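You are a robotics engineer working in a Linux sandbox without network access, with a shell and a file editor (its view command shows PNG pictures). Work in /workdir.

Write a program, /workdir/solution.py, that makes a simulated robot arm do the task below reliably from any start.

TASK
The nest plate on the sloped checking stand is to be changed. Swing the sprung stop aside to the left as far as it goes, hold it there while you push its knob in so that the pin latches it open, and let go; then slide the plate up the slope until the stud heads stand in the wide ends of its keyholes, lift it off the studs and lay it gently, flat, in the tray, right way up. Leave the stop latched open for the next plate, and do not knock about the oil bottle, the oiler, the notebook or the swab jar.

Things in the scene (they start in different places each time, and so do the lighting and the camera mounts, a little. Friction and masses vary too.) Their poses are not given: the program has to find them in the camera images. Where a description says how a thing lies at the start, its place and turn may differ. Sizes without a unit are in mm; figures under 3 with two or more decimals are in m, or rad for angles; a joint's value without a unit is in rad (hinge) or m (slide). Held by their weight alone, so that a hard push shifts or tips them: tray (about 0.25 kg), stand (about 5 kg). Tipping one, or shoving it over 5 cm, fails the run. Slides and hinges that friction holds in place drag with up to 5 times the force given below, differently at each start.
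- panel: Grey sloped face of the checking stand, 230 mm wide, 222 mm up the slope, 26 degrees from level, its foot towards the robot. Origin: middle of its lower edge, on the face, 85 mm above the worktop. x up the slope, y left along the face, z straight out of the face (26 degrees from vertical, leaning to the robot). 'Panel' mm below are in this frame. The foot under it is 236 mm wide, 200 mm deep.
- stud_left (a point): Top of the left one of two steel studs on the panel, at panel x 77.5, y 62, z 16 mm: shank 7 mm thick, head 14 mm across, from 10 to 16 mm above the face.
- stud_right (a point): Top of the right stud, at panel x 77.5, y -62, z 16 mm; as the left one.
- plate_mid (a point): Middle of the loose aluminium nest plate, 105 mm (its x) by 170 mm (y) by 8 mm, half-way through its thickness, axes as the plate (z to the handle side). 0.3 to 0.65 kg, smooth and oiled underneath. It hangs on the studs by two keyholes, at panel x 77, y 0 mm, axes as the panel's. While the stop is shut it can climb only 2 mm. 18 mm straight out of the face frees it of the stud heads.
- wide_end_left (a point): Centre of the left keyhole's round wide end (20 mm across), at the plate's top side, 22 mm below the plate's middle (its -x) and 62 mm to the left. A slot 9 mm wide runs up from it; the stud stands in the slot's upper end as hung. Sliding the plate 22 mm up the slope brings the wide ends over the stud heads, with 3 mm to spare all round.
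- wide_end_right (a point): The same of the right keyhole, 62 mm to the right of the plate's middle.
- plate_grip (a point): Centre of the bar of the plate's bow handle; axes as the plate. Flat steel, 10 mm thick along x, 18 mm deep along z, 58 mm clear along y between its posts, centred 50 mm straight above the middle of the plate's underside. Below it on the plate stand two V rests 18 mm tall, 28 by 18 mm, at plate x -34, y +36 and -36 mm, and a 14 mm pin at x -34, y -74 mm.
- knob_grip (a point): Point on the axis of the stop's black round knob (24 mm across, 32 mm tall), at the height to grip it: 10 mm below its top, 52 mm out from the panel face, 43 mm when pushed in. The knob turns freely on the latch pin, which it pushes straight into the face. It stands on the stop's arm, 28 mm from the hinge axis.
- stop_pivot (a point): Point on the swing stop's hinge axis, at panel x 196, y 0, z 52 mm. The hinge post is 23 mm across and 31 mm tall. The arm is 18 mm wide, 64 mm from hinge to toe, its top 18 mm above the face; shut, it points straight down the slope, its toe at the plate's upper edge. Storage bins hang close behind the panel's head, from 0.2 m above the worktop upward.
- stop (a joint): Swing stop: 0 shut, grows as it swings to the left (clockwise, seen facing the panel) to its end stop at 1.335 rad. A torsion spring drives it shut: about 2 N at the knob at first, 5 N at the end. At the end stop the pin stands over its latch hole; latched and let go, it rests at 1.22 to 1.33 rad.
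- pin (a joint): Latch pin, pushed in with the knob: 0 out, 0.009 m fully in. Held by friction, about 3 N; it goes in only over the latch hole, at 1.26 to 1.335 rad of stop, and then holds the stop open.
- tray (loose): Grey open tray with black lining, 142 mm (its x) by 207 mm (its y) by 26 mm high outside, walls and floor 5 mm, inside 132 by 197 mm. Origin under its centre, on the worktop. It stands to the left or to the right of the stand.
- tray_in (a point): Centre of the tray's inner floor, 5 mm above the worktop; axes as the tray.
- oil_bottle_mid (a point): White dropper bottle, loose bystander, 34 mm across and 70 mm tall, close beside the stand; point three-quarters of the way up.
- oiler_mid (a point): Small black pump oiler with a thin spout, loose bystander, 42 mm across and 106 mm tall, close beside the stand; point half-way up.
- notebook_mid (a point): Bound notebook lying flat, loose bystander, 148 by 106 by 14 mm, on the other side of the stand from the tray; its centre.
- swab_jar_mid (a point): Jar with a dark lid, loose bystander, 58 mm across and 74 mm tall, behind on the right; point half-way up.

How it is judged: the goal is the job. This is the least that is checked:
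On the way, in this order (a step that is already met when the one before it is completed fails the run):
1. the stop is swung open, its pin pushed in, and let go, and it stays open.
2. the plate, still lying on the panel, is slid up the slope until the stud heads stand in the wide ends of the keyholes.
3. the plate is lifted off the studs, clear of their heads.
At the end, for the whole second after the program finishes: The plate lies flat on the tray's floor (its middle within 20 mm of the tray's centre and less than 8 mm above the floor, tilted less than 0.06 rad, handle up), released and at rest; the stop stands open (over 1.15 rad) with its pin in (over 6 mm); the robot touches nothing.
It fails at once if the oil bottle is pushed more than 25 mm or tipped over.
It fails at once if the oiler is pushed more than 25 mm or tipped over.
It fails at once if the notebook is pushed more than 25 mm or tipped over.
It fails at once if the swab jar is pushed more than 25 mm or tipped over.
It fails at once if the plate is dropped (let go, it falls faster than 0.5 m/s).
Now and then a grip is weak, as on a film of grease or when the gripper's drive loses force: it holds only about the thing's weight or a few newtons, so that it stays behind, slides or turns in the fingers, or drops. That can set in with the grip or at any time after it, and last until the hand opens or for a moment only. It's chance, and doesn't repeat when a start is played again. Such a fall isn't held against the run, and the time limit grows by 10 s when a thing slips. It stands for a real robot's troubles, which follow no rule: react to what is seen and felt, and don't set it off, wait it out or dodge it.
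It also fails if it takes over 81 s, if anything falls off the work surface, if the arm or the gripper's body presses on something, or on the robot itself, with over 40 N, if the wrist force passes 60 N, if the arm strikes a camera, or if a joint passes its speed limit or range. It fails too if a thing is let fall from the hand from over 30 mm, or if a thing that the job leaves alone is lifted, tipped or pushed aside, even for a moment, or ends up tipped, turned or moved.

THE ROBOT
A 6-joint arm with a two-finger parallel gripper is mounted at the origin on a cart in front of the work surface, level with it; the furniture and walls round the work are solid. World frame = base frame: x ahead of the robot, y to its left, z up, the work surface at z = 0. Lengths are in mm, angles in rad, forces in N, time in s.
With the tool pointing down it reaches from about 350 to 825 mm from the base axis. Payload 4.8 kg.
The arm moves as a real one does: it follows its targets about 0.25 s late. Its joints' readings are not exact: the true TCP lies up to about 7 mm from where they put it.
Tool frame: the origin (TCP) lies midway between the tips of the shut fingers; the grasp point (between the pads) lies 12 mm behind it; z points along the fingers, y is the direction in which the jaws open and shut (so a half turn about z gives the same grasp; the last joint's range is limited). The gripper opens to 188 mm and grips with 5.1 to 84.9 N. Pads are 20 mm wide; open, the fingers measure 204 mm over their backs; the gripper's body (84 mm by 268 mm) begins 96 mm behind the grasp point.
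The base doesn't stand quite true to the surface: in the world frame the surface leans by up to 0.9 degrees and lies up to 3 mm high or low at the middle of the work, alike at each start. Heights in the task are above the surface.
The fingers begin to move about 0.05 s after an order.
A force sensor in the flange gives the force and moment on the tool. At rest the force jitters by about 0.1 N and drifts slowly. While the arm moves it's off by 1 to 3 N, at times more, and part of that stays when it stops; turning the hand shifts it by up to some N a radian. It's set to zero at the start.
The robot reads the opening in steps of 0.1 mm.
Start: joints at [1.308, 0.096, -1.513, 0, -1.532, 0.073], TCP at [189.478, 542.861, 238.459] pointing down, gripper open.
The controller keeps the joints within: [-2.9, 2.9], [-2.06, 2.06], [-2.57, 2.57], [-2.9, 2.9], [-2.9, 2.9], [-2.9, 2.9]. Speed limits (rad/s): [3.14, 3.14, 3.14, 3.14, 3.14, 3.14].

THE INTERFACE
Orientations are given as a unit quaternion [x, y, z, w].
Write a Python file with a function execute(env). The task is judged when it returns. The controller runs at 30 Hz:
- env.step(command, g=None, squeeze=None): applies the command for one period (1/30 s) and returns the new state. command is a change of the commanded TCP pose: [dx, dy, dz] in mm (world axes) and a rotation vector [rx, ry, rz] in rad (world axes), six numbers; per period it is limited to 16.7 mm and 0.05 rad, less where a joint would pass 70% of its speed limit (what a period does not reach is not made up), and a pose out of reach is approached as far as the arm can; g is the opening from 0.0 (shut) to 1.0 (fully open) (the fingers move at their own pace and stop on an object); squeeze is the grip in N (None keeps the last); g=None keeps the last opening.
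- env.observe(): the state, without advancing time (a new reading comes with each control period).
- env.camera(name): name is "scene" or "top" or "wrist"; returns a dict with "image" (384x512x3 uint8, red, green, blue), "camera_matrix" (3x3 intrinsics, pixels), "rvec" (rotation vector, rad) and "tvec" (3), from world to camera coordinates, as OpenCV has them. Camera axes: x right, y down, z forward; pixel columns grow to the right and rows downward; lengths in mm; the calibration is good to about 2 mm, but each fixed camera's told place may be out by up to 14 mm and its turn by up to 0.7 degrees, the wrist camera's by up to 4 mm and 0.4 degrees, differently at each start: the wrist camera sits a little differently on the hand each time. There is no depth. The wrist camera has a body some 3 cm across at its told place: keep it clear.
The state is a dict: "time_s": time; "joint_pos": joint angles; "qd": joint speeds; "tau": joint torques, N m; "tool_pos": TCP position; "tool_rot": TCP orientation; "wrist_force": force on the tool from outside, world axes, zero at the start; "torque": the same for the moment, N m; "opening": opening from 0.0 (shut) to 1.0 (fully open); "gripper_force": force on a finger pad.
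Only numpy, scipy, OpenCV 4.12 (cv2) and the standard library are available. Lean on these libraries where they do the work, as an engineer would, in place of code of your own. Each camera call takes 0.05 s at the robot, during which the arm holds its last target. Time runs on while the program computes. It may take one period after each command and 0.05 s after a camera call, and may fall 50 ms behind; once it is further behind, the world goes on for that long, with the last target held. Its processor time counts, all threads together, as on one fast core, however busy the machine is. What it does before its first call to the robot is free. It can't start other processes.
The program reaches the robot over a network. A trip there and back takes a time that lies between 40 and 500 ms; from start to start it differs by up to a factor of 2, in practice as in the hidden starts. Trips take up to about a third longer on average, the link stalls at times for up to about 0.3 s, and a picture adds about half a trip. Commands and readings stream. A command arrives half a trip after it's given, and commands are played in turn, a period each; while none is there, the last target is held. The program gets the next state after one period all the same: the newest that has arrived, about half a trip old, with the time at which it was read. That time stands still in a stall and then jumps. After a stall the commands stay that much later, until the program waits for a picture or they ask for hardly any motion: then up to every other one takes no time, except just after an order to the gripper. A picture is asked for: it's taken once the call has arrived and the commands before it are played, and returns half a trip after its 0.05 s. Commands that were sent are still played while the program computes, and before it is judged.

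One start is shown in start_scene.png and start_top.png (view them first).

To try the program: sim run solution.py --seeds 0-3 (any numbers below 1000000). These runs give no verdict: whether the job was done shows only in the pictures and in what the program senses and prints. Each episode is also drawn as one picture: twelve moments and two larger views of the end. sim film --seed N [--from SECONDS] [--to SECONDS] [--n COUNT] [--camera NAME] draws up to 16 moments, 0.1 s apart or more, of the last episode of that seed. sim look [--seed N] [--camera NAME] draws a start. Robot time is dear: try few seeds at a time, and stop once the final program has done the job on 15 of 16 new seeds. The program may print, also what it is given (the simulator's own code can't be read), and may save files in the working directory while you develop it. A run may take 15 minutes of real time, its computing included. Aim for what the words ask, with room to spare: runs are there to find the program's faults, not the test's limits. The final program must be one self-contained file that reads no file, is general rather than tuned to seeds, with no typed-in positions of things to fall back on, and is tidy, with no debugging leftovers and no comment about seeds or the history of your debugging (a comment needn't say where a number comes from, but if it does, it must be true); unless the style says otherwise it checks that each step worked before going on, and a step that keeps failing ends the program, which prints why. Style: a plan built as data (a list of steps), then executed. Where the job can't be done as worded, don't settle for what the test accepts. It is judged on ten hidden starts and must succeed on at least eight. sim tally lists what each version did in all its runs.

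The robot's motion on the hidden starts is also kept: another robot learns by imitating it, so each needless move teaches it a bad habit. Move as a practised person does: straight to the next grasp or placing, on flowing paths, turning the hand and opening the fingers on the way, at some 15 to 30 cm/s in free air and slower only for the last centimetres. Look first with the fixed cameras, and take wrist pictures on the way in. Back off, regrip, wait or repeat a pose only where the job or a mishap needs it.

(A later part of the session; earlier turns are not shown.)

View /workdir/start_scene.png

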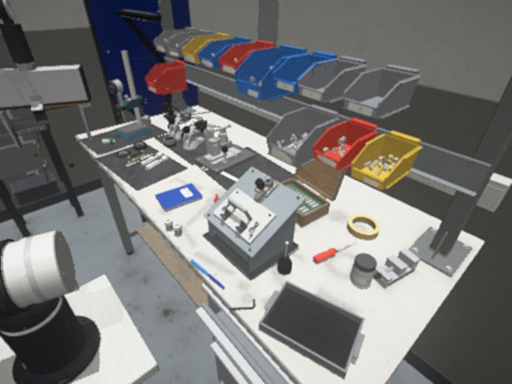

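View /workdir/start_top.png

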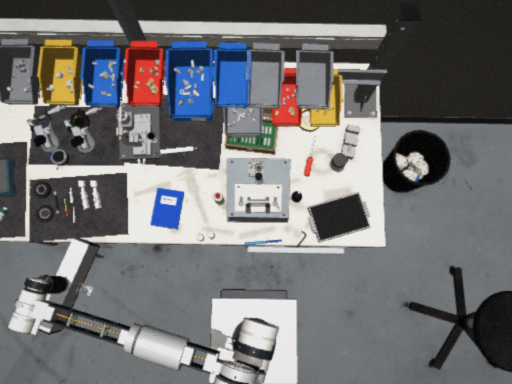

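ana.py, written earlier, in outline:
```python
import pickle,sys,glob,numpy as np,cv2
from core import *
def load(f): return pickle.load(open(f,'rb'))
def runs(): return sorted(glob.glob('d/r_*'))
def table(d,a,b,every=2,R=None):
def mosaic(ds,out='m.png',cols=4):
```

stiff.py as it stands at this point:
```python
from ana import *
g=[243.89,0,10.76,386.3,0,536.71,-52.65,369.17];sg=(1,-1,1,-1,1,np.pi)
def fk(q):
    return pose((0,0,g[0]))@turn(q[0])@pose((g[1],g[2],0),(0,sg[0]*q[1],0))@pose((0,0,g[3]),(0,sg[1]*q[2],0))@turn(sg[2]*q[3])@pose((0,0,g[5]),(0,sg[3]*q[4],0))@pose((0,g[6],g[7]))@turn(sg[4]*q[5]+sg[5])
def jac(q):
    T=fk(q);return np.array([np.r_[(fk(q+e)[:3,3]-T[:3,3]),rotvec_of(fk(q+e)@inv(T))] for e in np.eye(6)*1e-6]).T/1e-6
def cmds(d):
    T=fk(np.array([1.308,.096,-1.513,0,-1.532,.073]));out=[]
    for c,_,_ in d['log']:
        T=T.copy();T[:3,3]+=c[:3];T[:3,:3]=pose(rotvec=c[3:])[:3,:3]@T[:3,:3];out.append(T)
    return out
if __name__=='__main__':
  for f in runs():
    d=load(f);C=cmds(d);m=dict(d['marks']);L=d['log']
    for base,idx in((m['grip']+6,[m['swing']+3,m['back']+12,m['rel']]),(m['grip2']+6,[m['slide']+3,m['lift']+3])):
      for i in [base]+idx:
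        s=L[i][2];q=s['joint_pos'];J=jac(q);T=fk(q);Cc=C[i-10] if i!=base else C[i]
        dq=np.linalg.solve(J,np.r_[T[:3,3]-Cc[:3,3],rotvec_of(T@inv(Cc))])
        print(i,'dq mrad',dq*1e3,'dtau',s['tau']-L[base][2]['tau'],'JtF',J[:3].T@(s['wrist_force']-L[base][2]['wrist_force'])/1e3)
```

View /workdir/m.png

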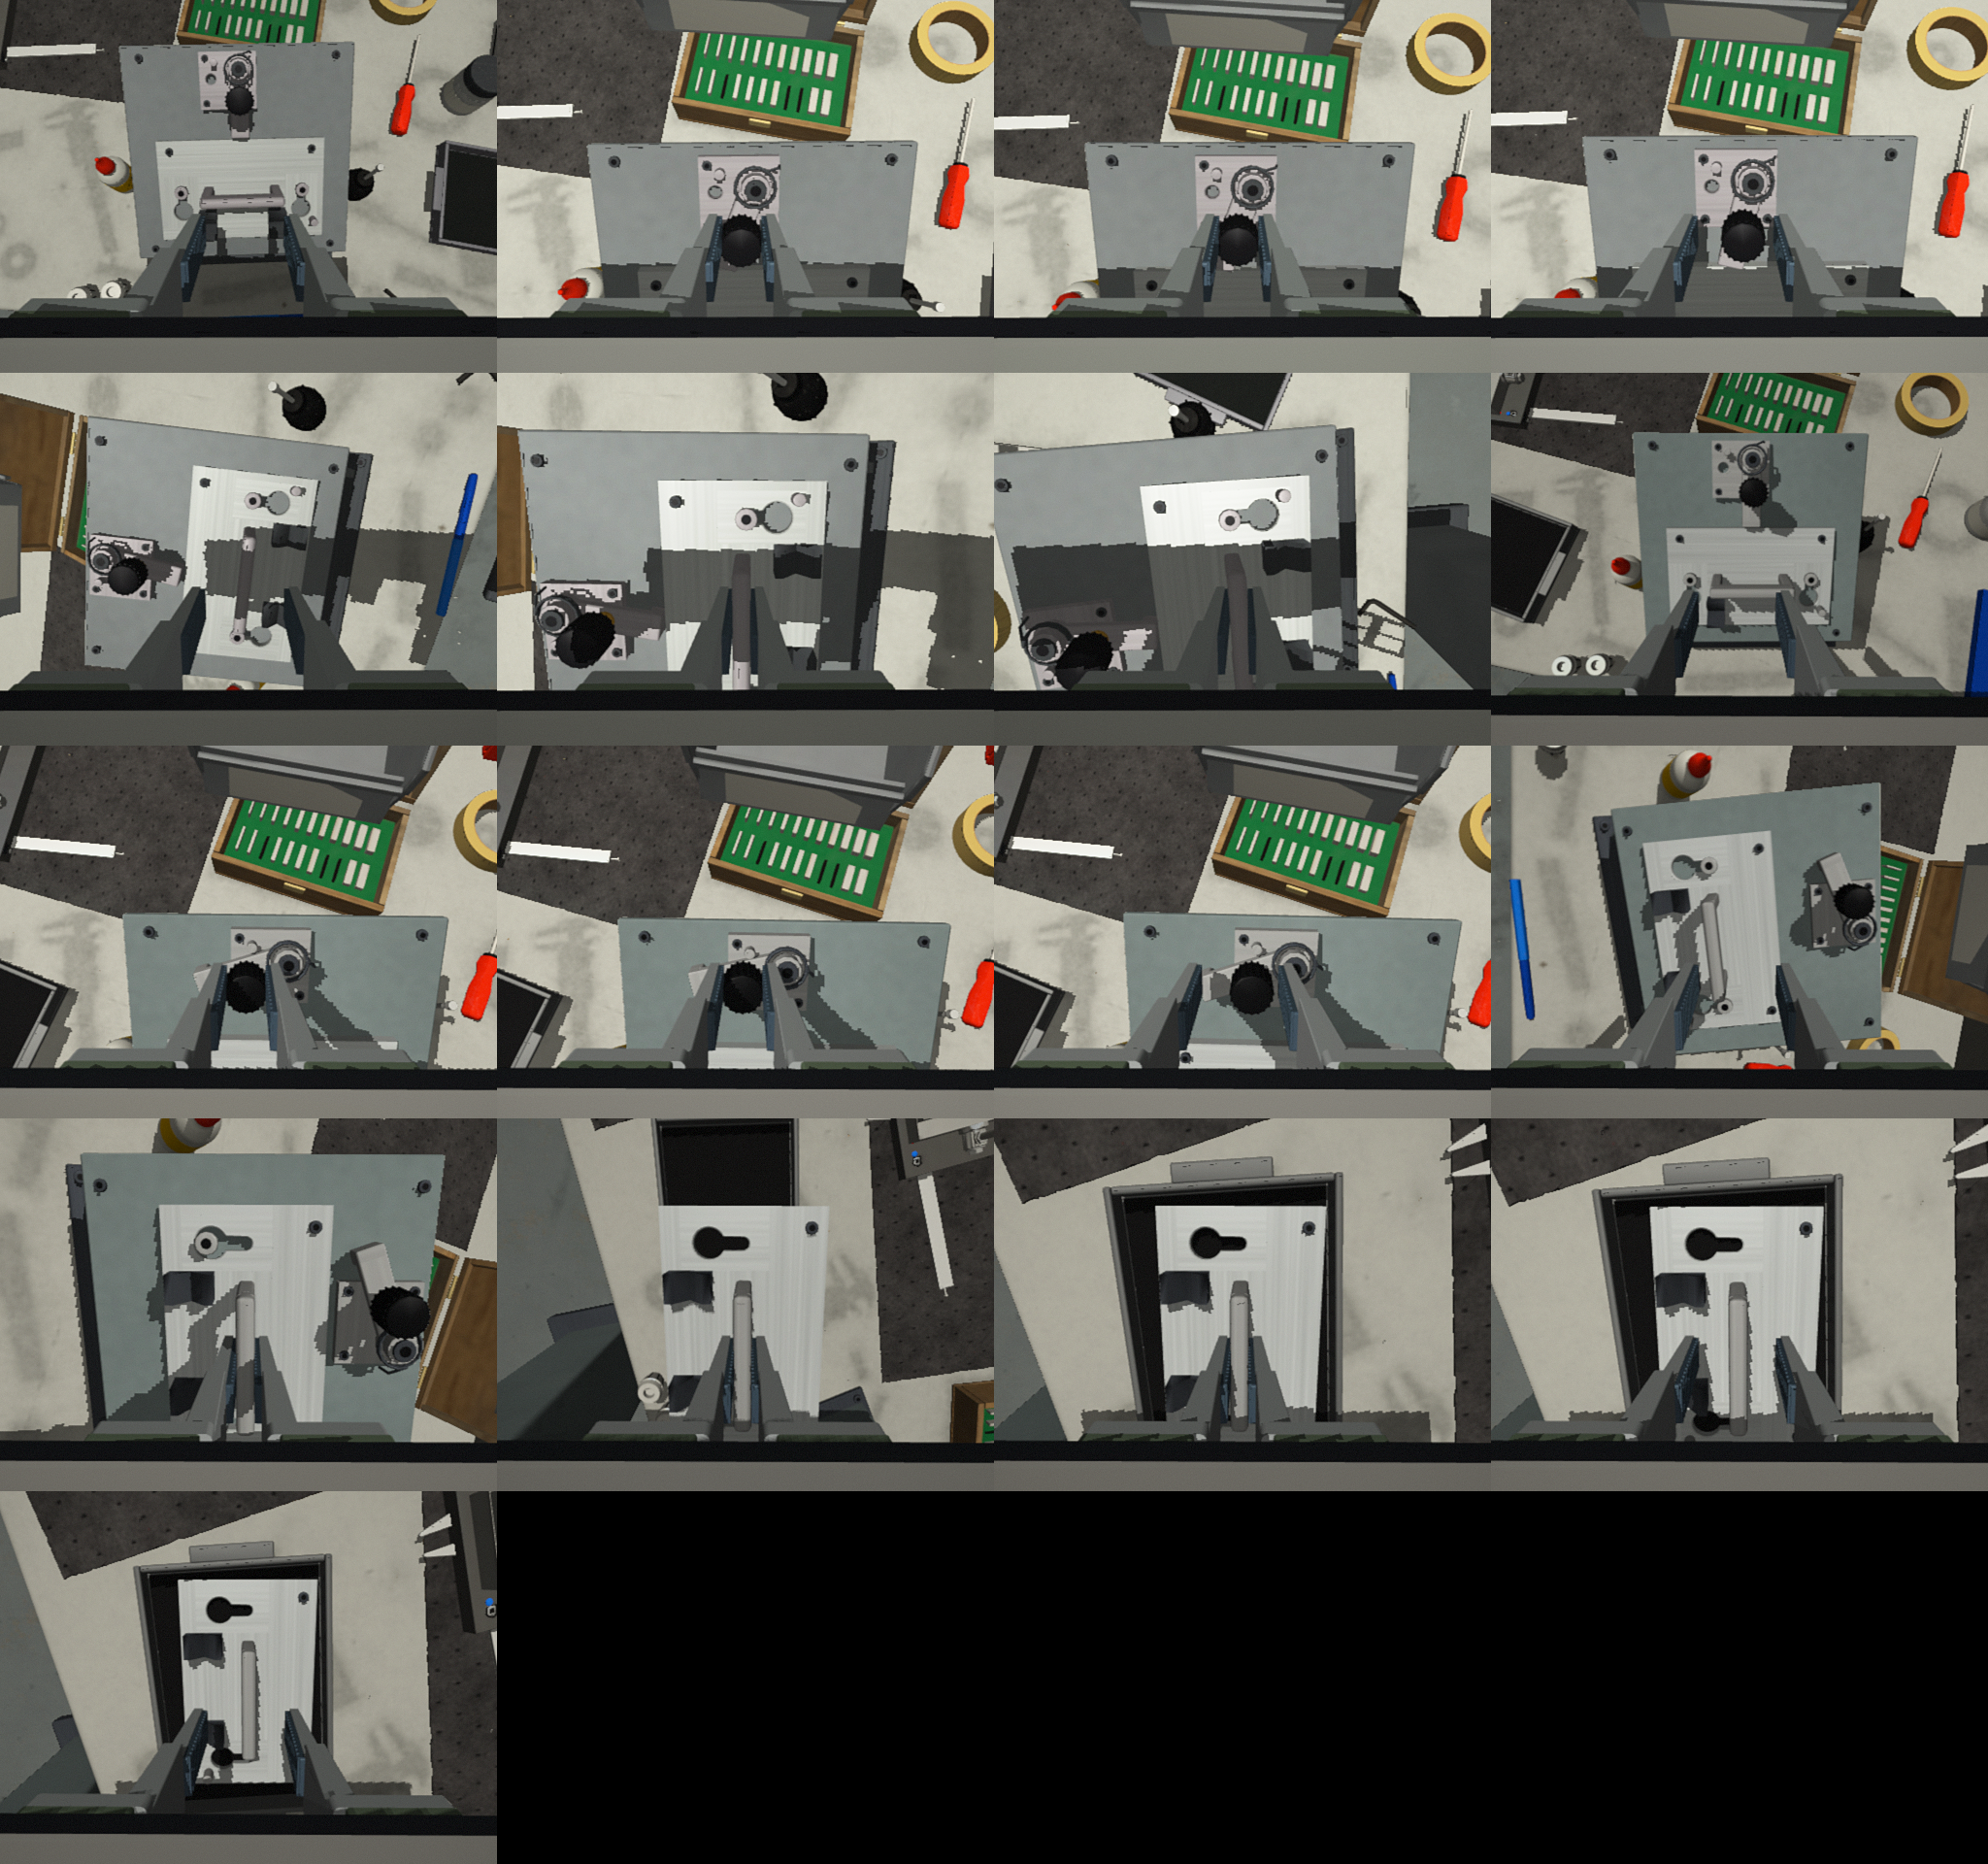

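```bash
cd /workdir; python3 -c "
from ana import *
from stiff import *
d=load(runs()[1]);m=dict(d['marks']);L=d['log'];C=cmds(d)
for a,b in((85,160),(385,440)):
  R=C[b][:3,:3]
  for i in range(a,b,3):
    s=L[i][2];T=fk(s['joint_pos']);print(i,round(s['time_s'],2),(C[i][:3,3]-C[b][:3,3])@R,(T[:3,3]-C[b][:3,3])@R,rotvec_of(inv(C[b])@T)*1e3,(s['wrist_force']@R).round(1),s['tau'].round(1),s['joint_pos'])
"
```

View /workdir/pics/film_11_2.png

```text
85 3.51 [ -67.59  -43.1  -126.05] [-100.91 -129.59 -137.95] [  15.1   -66.2  -154.66] [-1.   0.7 -0.8] [-4.7 -6.4 15.3 -0.3  2.3 -0.1] [ 0.44 -0.69 -2.11 -0.06 -1.35  0.06]
88 3.6 [ -58.    -20.63 -121.07] [ -94.16 -108.94 -136.61] [   7.12  -49.77 -117.97] [-1.9  0.8 -1.4] [-4.5 11.6 19.7 -0.2  2.3 -0.1] [ 0.37 -0.69 -2.11 -0.04 -1.33  0.04]
91 3.69 [ -49.51   -4.37 -115.19] [ -89.02  -88.07 -133.3 ] [ -0.32 -38.64 -85.52] [-2.4  1.1 -1.1] [-4.5 11.1 28.4 -0.3  2.7 -0.2] [ 0.31 -0.68 -2.11 -0.03 -1.31  0.01]
94 3.8 [ -42.97    3.99 -108.92] [ -80.77  -63.61 -129.49] [ -7.44 -26.5  -53.03] [-1.1 -0.1 -2.1] [-4.2 10.7 27.3 -0.1  2.5 -0.2] [ 0.23 -0.66 -2.1  -0.   -1.28 -0.04]
97 3.91 [ -39.58    5.58 -104.53] [ -71.38  -39.81 -125.29] [-13.29 -16.48 -27.86] [-1.5 -0.4 -1.7] [-4.   8.8 27.2 -0.   2.5 -0.1] [ 0.16 -0.63 -2.08  0.03 -1.26 -0.09]
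100 4.33 [ -36.98    5.49 -101.19] [ -44.91    4.49 -107.39] [-19.45   3.33   6.53] [-1.2  1.6  0.3] [-4.   4.3 27.4  0.1  2.4 -0.2] [ 0.04 -0.53 -2.03  0.08 -1.2  -0.18]
103 4.43 [-30.6    5.28 -92.41] [ -42.42    5.22 -105.76] [-18.28   5.34   5.68] [-1.4  0.6 -1. ] [-4.1  4.7 27.5  0.1  2.6 -0.2] [ 0.04 -0.52 -2.03  0.08 -1.19 -0.18]
106 4.53 [-21.31   4.98 -77.57] [ -40.76    5.37 -104.61] [-17.64   6.57   5.07] [-2.2  0.3 -2.2] [-3.3  5.6 27.4  0.1  2.6 -0.1] [ 0.04 -0.52 -2.02  0.08 -1.19 -0.19]
109 4.62 [-11.06   4.64 -56.15] [ -38.51    5.92 -102.37] [-17.68   7.39   5.42] [-2.5  1.2 -1.4] [ 1.1  6.6 27.2  0.2  2.6 -0.1] [ 0.04 -0.51 -2.02  0.08 -1.18 -0.19]
112 4.71 [ -4.63   4.42 -35.97] [-35.07   6.83 -97.89] [-17.7   7.4   6.1] [-2.   2.1 -2. ] [ 4.6  6.9 27.2  0.3  2.6 -0. ] [ 0.04 -0.49 -2.02  0.08 -1.17 -0.19]
115 4.83 [ -1.86   4.32 -21.71] [-26.48   6.86 -84.97] [-13.99   6.03   6.31] [-1.5  0.9 -1.7] [ 4.2  5.9 26.9  0.1  2.6 -0.2] [ 0.04 -0.45 -2.    0.08 -1.15 -0.19]
118 4.92 [ -0.93   4.29 -13.78] [-18.96   6.74 -70.55] [-9.69  3.68  5.2 ] [-2.9  1.3 -1.6] [ 4.1  2.9 26.8  0.2  2.5 -0.1] [ 0.04 -0.42 -1.99  0.09 -1.12 -0.19]
121 5.03 [-0.52  4.27 -7.93] [-11.59   6.56 -51.45] [-5.39  0.69  4.28] [-3.2  0.9  0.2] [ 4.2 -0.2 27.5  0.1  2.4 -0.2] [ 0.05 -0.37 -1.99  0.09 -1.09 -0.19]
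124 5.12 [-0.33  4.26 -2.1 ] [ -7.45   6.41 -36.88] [-3.23 -1.19  3.85] [-2.   2.   0.1] [ 4.1 -1.6 27.8  0.1  2.4 -0.2] [ 0.05 -0.34 -1.98  0.09 -1.06 -0.19]
127 5.23 [-0.32  4.26  0.  ] [ -4.31   6.01 -23.89] [-1.84 -1.83  2.89] [-2.1  0.8 -0.3] [ 4.2 -1.9 27.8  0.2  2.5 -0.1] [ 0.05 -0.31 -1.98  0.09 -1.04 -0.19]
130 5.33 [-0.32  4.26  0.  ] [ -2.22   5.47 -15.27] [-1.07 -1.12  1.89] [-2.4  1.1 -0.3] [ 4.1 -1.8 26.2  0.2  2.6 -0.1] [ 0.06 -0.3  -1.98  0.1  -1.02 -0.19]
133 5.43 [-0.32  4.26  0.  ] [-0.43  5.09 -8.97] [-0.78  0.33  0.95] [-1.9  0.3 -1. ] [ 4.1 -2.4 23.4  0.1  2.5 -0.2] [ 0.06 -0.28 -1.98  0.1  -1.01 -0.19]
136 5.53 [-0.32  4.26  0.  ] [ 0.74  4.82 -5.15] [-0.62  1.49  0.31] [-2.5  0.6 -1. ] [ 4.1 -2.3 20.8  0.2  2.5 -0.1] [ 0.06 -0.28 -1.98  0.1  -1.   -0.19]
139 5.63 [-0.32  4.26  0.  ] [ 1.39  4.66 -3.2 ] [-0.57  2.24 -0.1 ] [-2.2  1.1 -1.2] [ 4.2 -2.1 18.4  0.2  2.5 -0.1] [ 0.06 -0.27 -1.98  0.1  -0.99 -0.19]
142 5.72 [-0.32  4.26  0.  ] [ 1.7   4.59 -2.31] [-0.56  2.63 -0.28] [-1.5  1.4 -1.3] [ 4.1 -2.  16.1  0.2  2.5 -0.1] [ 0.06 -0.27 -1.98  0.1  -0.99 -0.19]
145 5.83 [-0.32  4.26  0.  ] [ 1.82  4.49 -1.79] [-0.33  2.89 -0.22] [-1.2  1.5 -4.8] [ 4.1 -1.5 15.1  0.1  2.4 -0.2] [ 0.06 -0.27 -1.98  0.1  -0.99 -0.19]
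148 5.92 [-0.32  4.26  0.  ] [ 1.79  4.18 -1.76] [-0.18  2.82  0.53] [-2.6  0.8 -7.3] [ 3.8  0.9 13.5 -0.   2.7 -0.1] [ 0.06 -0.27 -1.98  0.1  -0.99 -0.19]
151 6.01 [-0.32  4.26  0.  ] [ 1.79  4.19 -1.71] [-0.25  3.07  0.21] [-2.1  0.3 -8.9] [ 3.6  1.7 12.8 -0.   2.6 -0.2] [ 0.06 -0.27 -1.98  0.1  -0.99 -0.19]
154 6.12 [-0.32  4.26  0.  ] [ 1.8   4.18 -1.7 ] [-0.24  3.13  0.2 ] [-2.   0.4 -8.9] [ 3.6  1.9 12.7  0.   2.7 -0.1] [ 0.06 -0.27 -1.98  0.1  -0.99 -0.19]
157 6.23 [-0.3   3.19  0.  ] [ 1.8   4.19 -1.7 ] [-0.26  3.13  0.21] [-2.2  0.4 -8.9] [ 3.7  1.9 12.6 -0.   2.7 -0.1] [ 0.06 -0.27 -1.98  0.1  -0.99 -0.19]
385 14.72 [ -0.31   1.12 -70.7 ] [  2.28  34.38 -82.38] [ -4.93  -1.43 262.75] [ 0.2  0.7 -1.4] [ -4.2 -13.8  15.3   0.2   1.   -0.2] [ 0.03 -0.5  -2.09  0.1  -1.12 -1.51]
388 15.07 [ -0.31   0.39 -68.28] [ -0.86   5.46 -74.35] [ 0.08 -0.81 25.38] [ 0.8 -0.2 -0.7] [ -4.2 -11.2  16.2   0.1   2.7  -0.1] [ 0.01 -0.55 -2.16  0.11 -1.11 -1.77]
391 15.19 [ -0.27   0.28 -59.53] [ -0.85   2.63 -72.51] [-1.2  -0.06  6.77] [ 0.7 -0.2 -0.8] [ -4.2 -11.4  15.9   0.2   2.5  -0.2] [ 0.01 -0.56 -2.17  0.11 -1.11 -1.79]
394 15.29 [ -0.2    0.07 -43.84] [ -0.75   1.49 -71.28] [-1.68  0.48 -0.34] [ 0.5  0.3 -1. ] [ -4.2 -11.   15.6   0.2   2.6  -0.2] [ 0.01 -0.56 -2.17  0.11 -1.1  -1.8 ]
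397 15.39 [ -0.12  -0.17 -26.51] [ -0.82   1.32 -69.54] [-3.74  0.35 -3.39] [ 0.6  0.8 -1.6] [-1.8  8.  15.4  0.2  2.6 -0.1] [ 0.01 -0.56 -2.17  0.12 -1.1  -1.81]
400 15.48 [ -0.07  -0.31 -16.  ] [ -1.62   1.95 -65.26] [-6.81 -0.91 -3.13] [ 0.8  0.5 -3.6] [ 4.9  8.5 14.4  0.1  2.5 -0.1] [ 0.01 -0.56 -2.18  0.12 -1.08 -1.81]
403 15.58 [-0.05 -0.39 -9.95] [ -1.91   1.21 -54.01] [-5.09 -0.88 -1.48] [ 0.7  0.  -1.2] [ 4.3  6.8 15.1 -0.3  2.5  0.1] [ 0.01 -0.54 -2.19  0.12 -1.06 -1.8 ]
406 15.67 [-0.02 -0.47 -3.98] [ -1.44   0.46 -42.24] [-2.85 -0.12  0.48] [ 1.   1.4 -0.5] [ 4.1  5.  15.7 -0.8  2.5  0.2] [ 0.02 -0.52 -2.19  0.12 -1.04 -1.8 ]
409 15.79 [-0.   -0.52 -0.  ] [ -0.59  -0.27 -26.69] [-0.67  0.76  1.64] [ 1.4 -0.4 -1.5] [ 4.2  3.7 16.  -1.3  2.5  0.2] [ 0.02 -0.5  -2.2   0.12 -1.   -1.8 ]
412 15.88 [-0.   -0.52 -0.  ] [ -0.14  -0.31 -18.16] [-0.45  0.98  1.66] [ 1.1  0.8 -0.8] [ 4.1  3.8 15.7 -1.8  2.5  0.1] [ 0.03 -0.48 -2.21  0.12 -0.98 -1.8 ]
415 15.98 [-0.   -0.52 -0.  ] [ -0.1   -0.4  -10.63] [-0.2   0.31  0.95] [ 0.3  0.6 -0.8] [ 4.2  3.2 15.7 -1.7  2.5  0.1] [ 0.03 -0.47 -2.21  0.11 -0.97 -1.8 ]
418 16.09 [-0.   -0.52 -0.  ] [-0.01 -0.61 -4.98] [0.13 0.02 0.49] [ 1.4  0.2 -0.9] [ 4.1  2.8 15.7 -1.7  2.6  0.1] [ 0.03 -0.46 -2.22  0.11 -0.95 -1.8 ]
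421 16.18 [-0.   -0.52 -0.  ] [-0.01 -0.57 -2.45] [-0.02 -0.22  0.24] [ 0.4  0.7 -0.6] [ 4.1  3.  15.5 -1.6  2.5  0.1] [ 0.03 -0.45 -2.22  0.11 -0.95 -1.8 ]
424 16.27 [-0.   -0.52 -0.  ] [-0.03 -0.52 -1.15] [-0.19 -0.42  0.04] [-0.5  0.2 -0.4] [ 4.1  3.2 15.5 -1.6  2.5  0.1] [ 0.03 -0.45 -2.22  0.11 -0.94 -1.8 ]
427 16.38 [-0.   -0.52 -0.  ] [-0.07 -0.48 -0.43] [-0.33 -0.57 -0.01] [ 0.4  0.1 -0.8] [ 4.1  3.3 15.4 -1.7  2.6  0.1] [ 0.03 -0.45 -2.22  0.11 -0.94 -1.8 ]
430 16.48 [-0.   -0.52 -0.  ] [-0.14 -1.33 -0.05] [ 1.4  -0.55  0.52] [  2.2  -4.4 -15.2] [ 4.2  4.4 17.  -1.5  2.7  0.1] [ 0.03 -0.45 -2.22  0.11 -0.94 -1.8 ]
433 16.58 [-0.   -0.52 -0.  ] [-0.27 -1.19 -0.09] [ 1.21 -0.75  0.75] [ 1.9 -3.4 -7.2] [ 4.2  4.8 15.6 -1.5  2.9  0.1] [ 0.03 -0.45 -2.22  0.11 -0.94 -1.8 ]
436 16.68 [-0.   -0.52 -0.  ] [-0.29 -1.2  -0.06] [ 1.21 -0.83  0.72] [ 1.3 -3.8 -6. ] [ 4.2  5.  15.5 -1.5  2.9  0.1] [ 0.03 -0.45 -2.22  0.11 -0.94 -1.8 ]
439 16.78 [-0.   -0.52 -0.  ] [-0.34 -1.22  0.06] [ 1.14 -0.9   0.8 ] [ 0.  -2.3 -2.1] [ 4.5  5.6 15.7 -1.4  3.1  0.1] [ 0.03 -0.45 -2.22  0.11 -0.94 -1.8 ]
```

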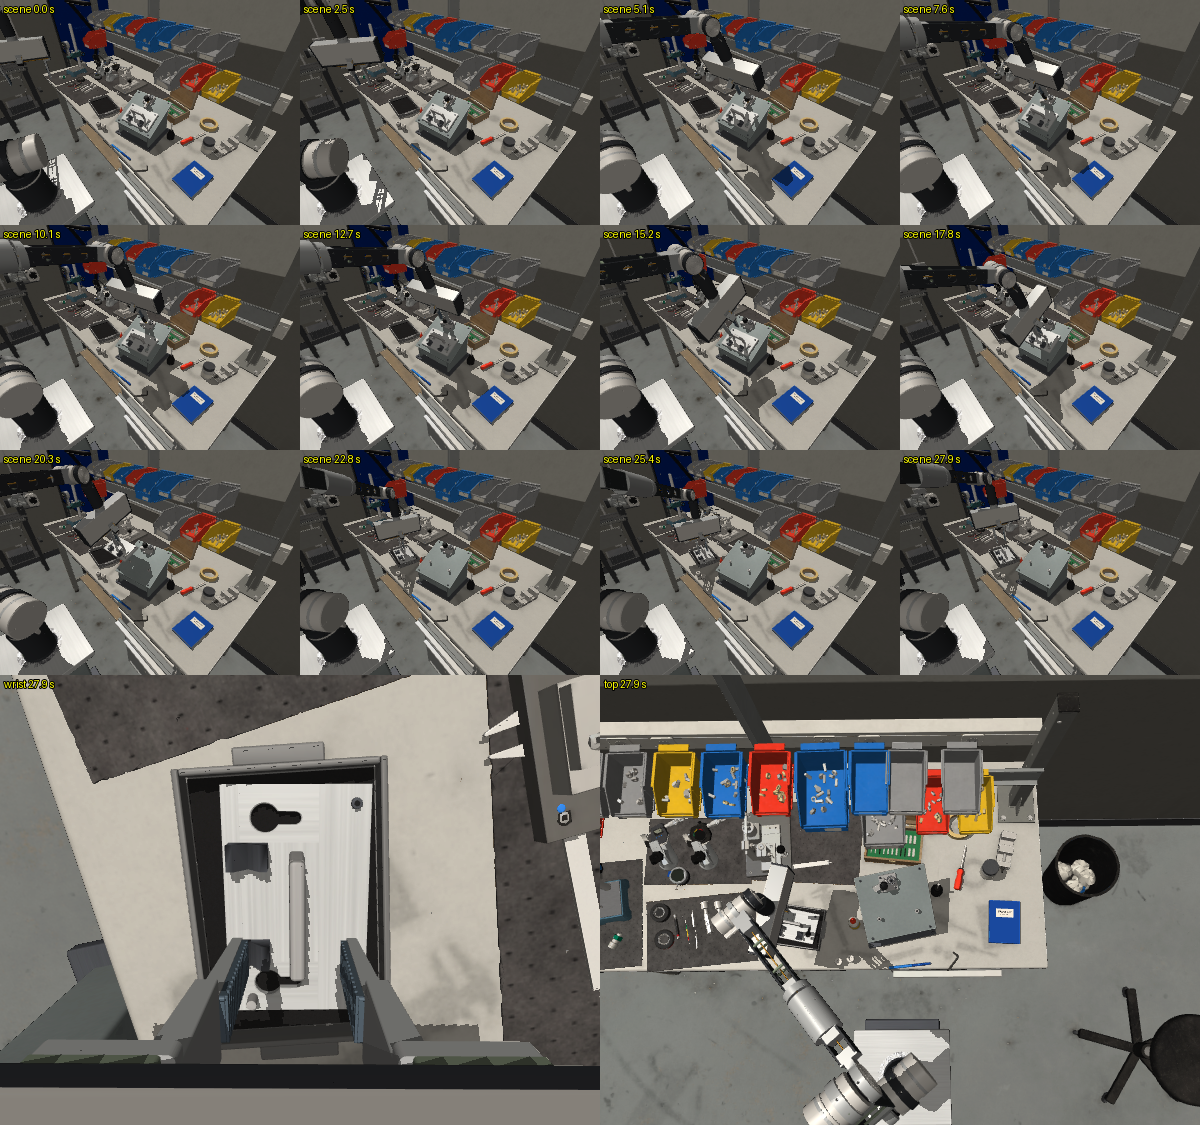

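```bash
cd /workdir; python3 -c "
from ana import *
ds=[load(f) for f in runs()];S=[c['image'][...,::-1] for n,c,_,_ in ds[1]['shots']];S0=[c['image'][...,::-1] for n,c,_,_ in ds[0]['shots']]
z=lambda im,y,x,h,w,f:cv2.resize(((im[y:y+h,x:x+w]/255.)**.6*255).astype(np.uint8),None,fx=f,fy=f,interpolation=cv2.INTER_CUBIC)
cv2.imwrite('a.png',np.vstack([np.hstack([z(S[8],0,140,120,200,4),z(S[9],30,100,120,200,4)]),np.hstack([z(S[6],90,370,120,100,4),z(S[7],120,360,120,100,4),z(S0[6],170,75,120,100,4),z(S[2],50,190,120,100,4)])]))
"
```

View /workdir/a.png

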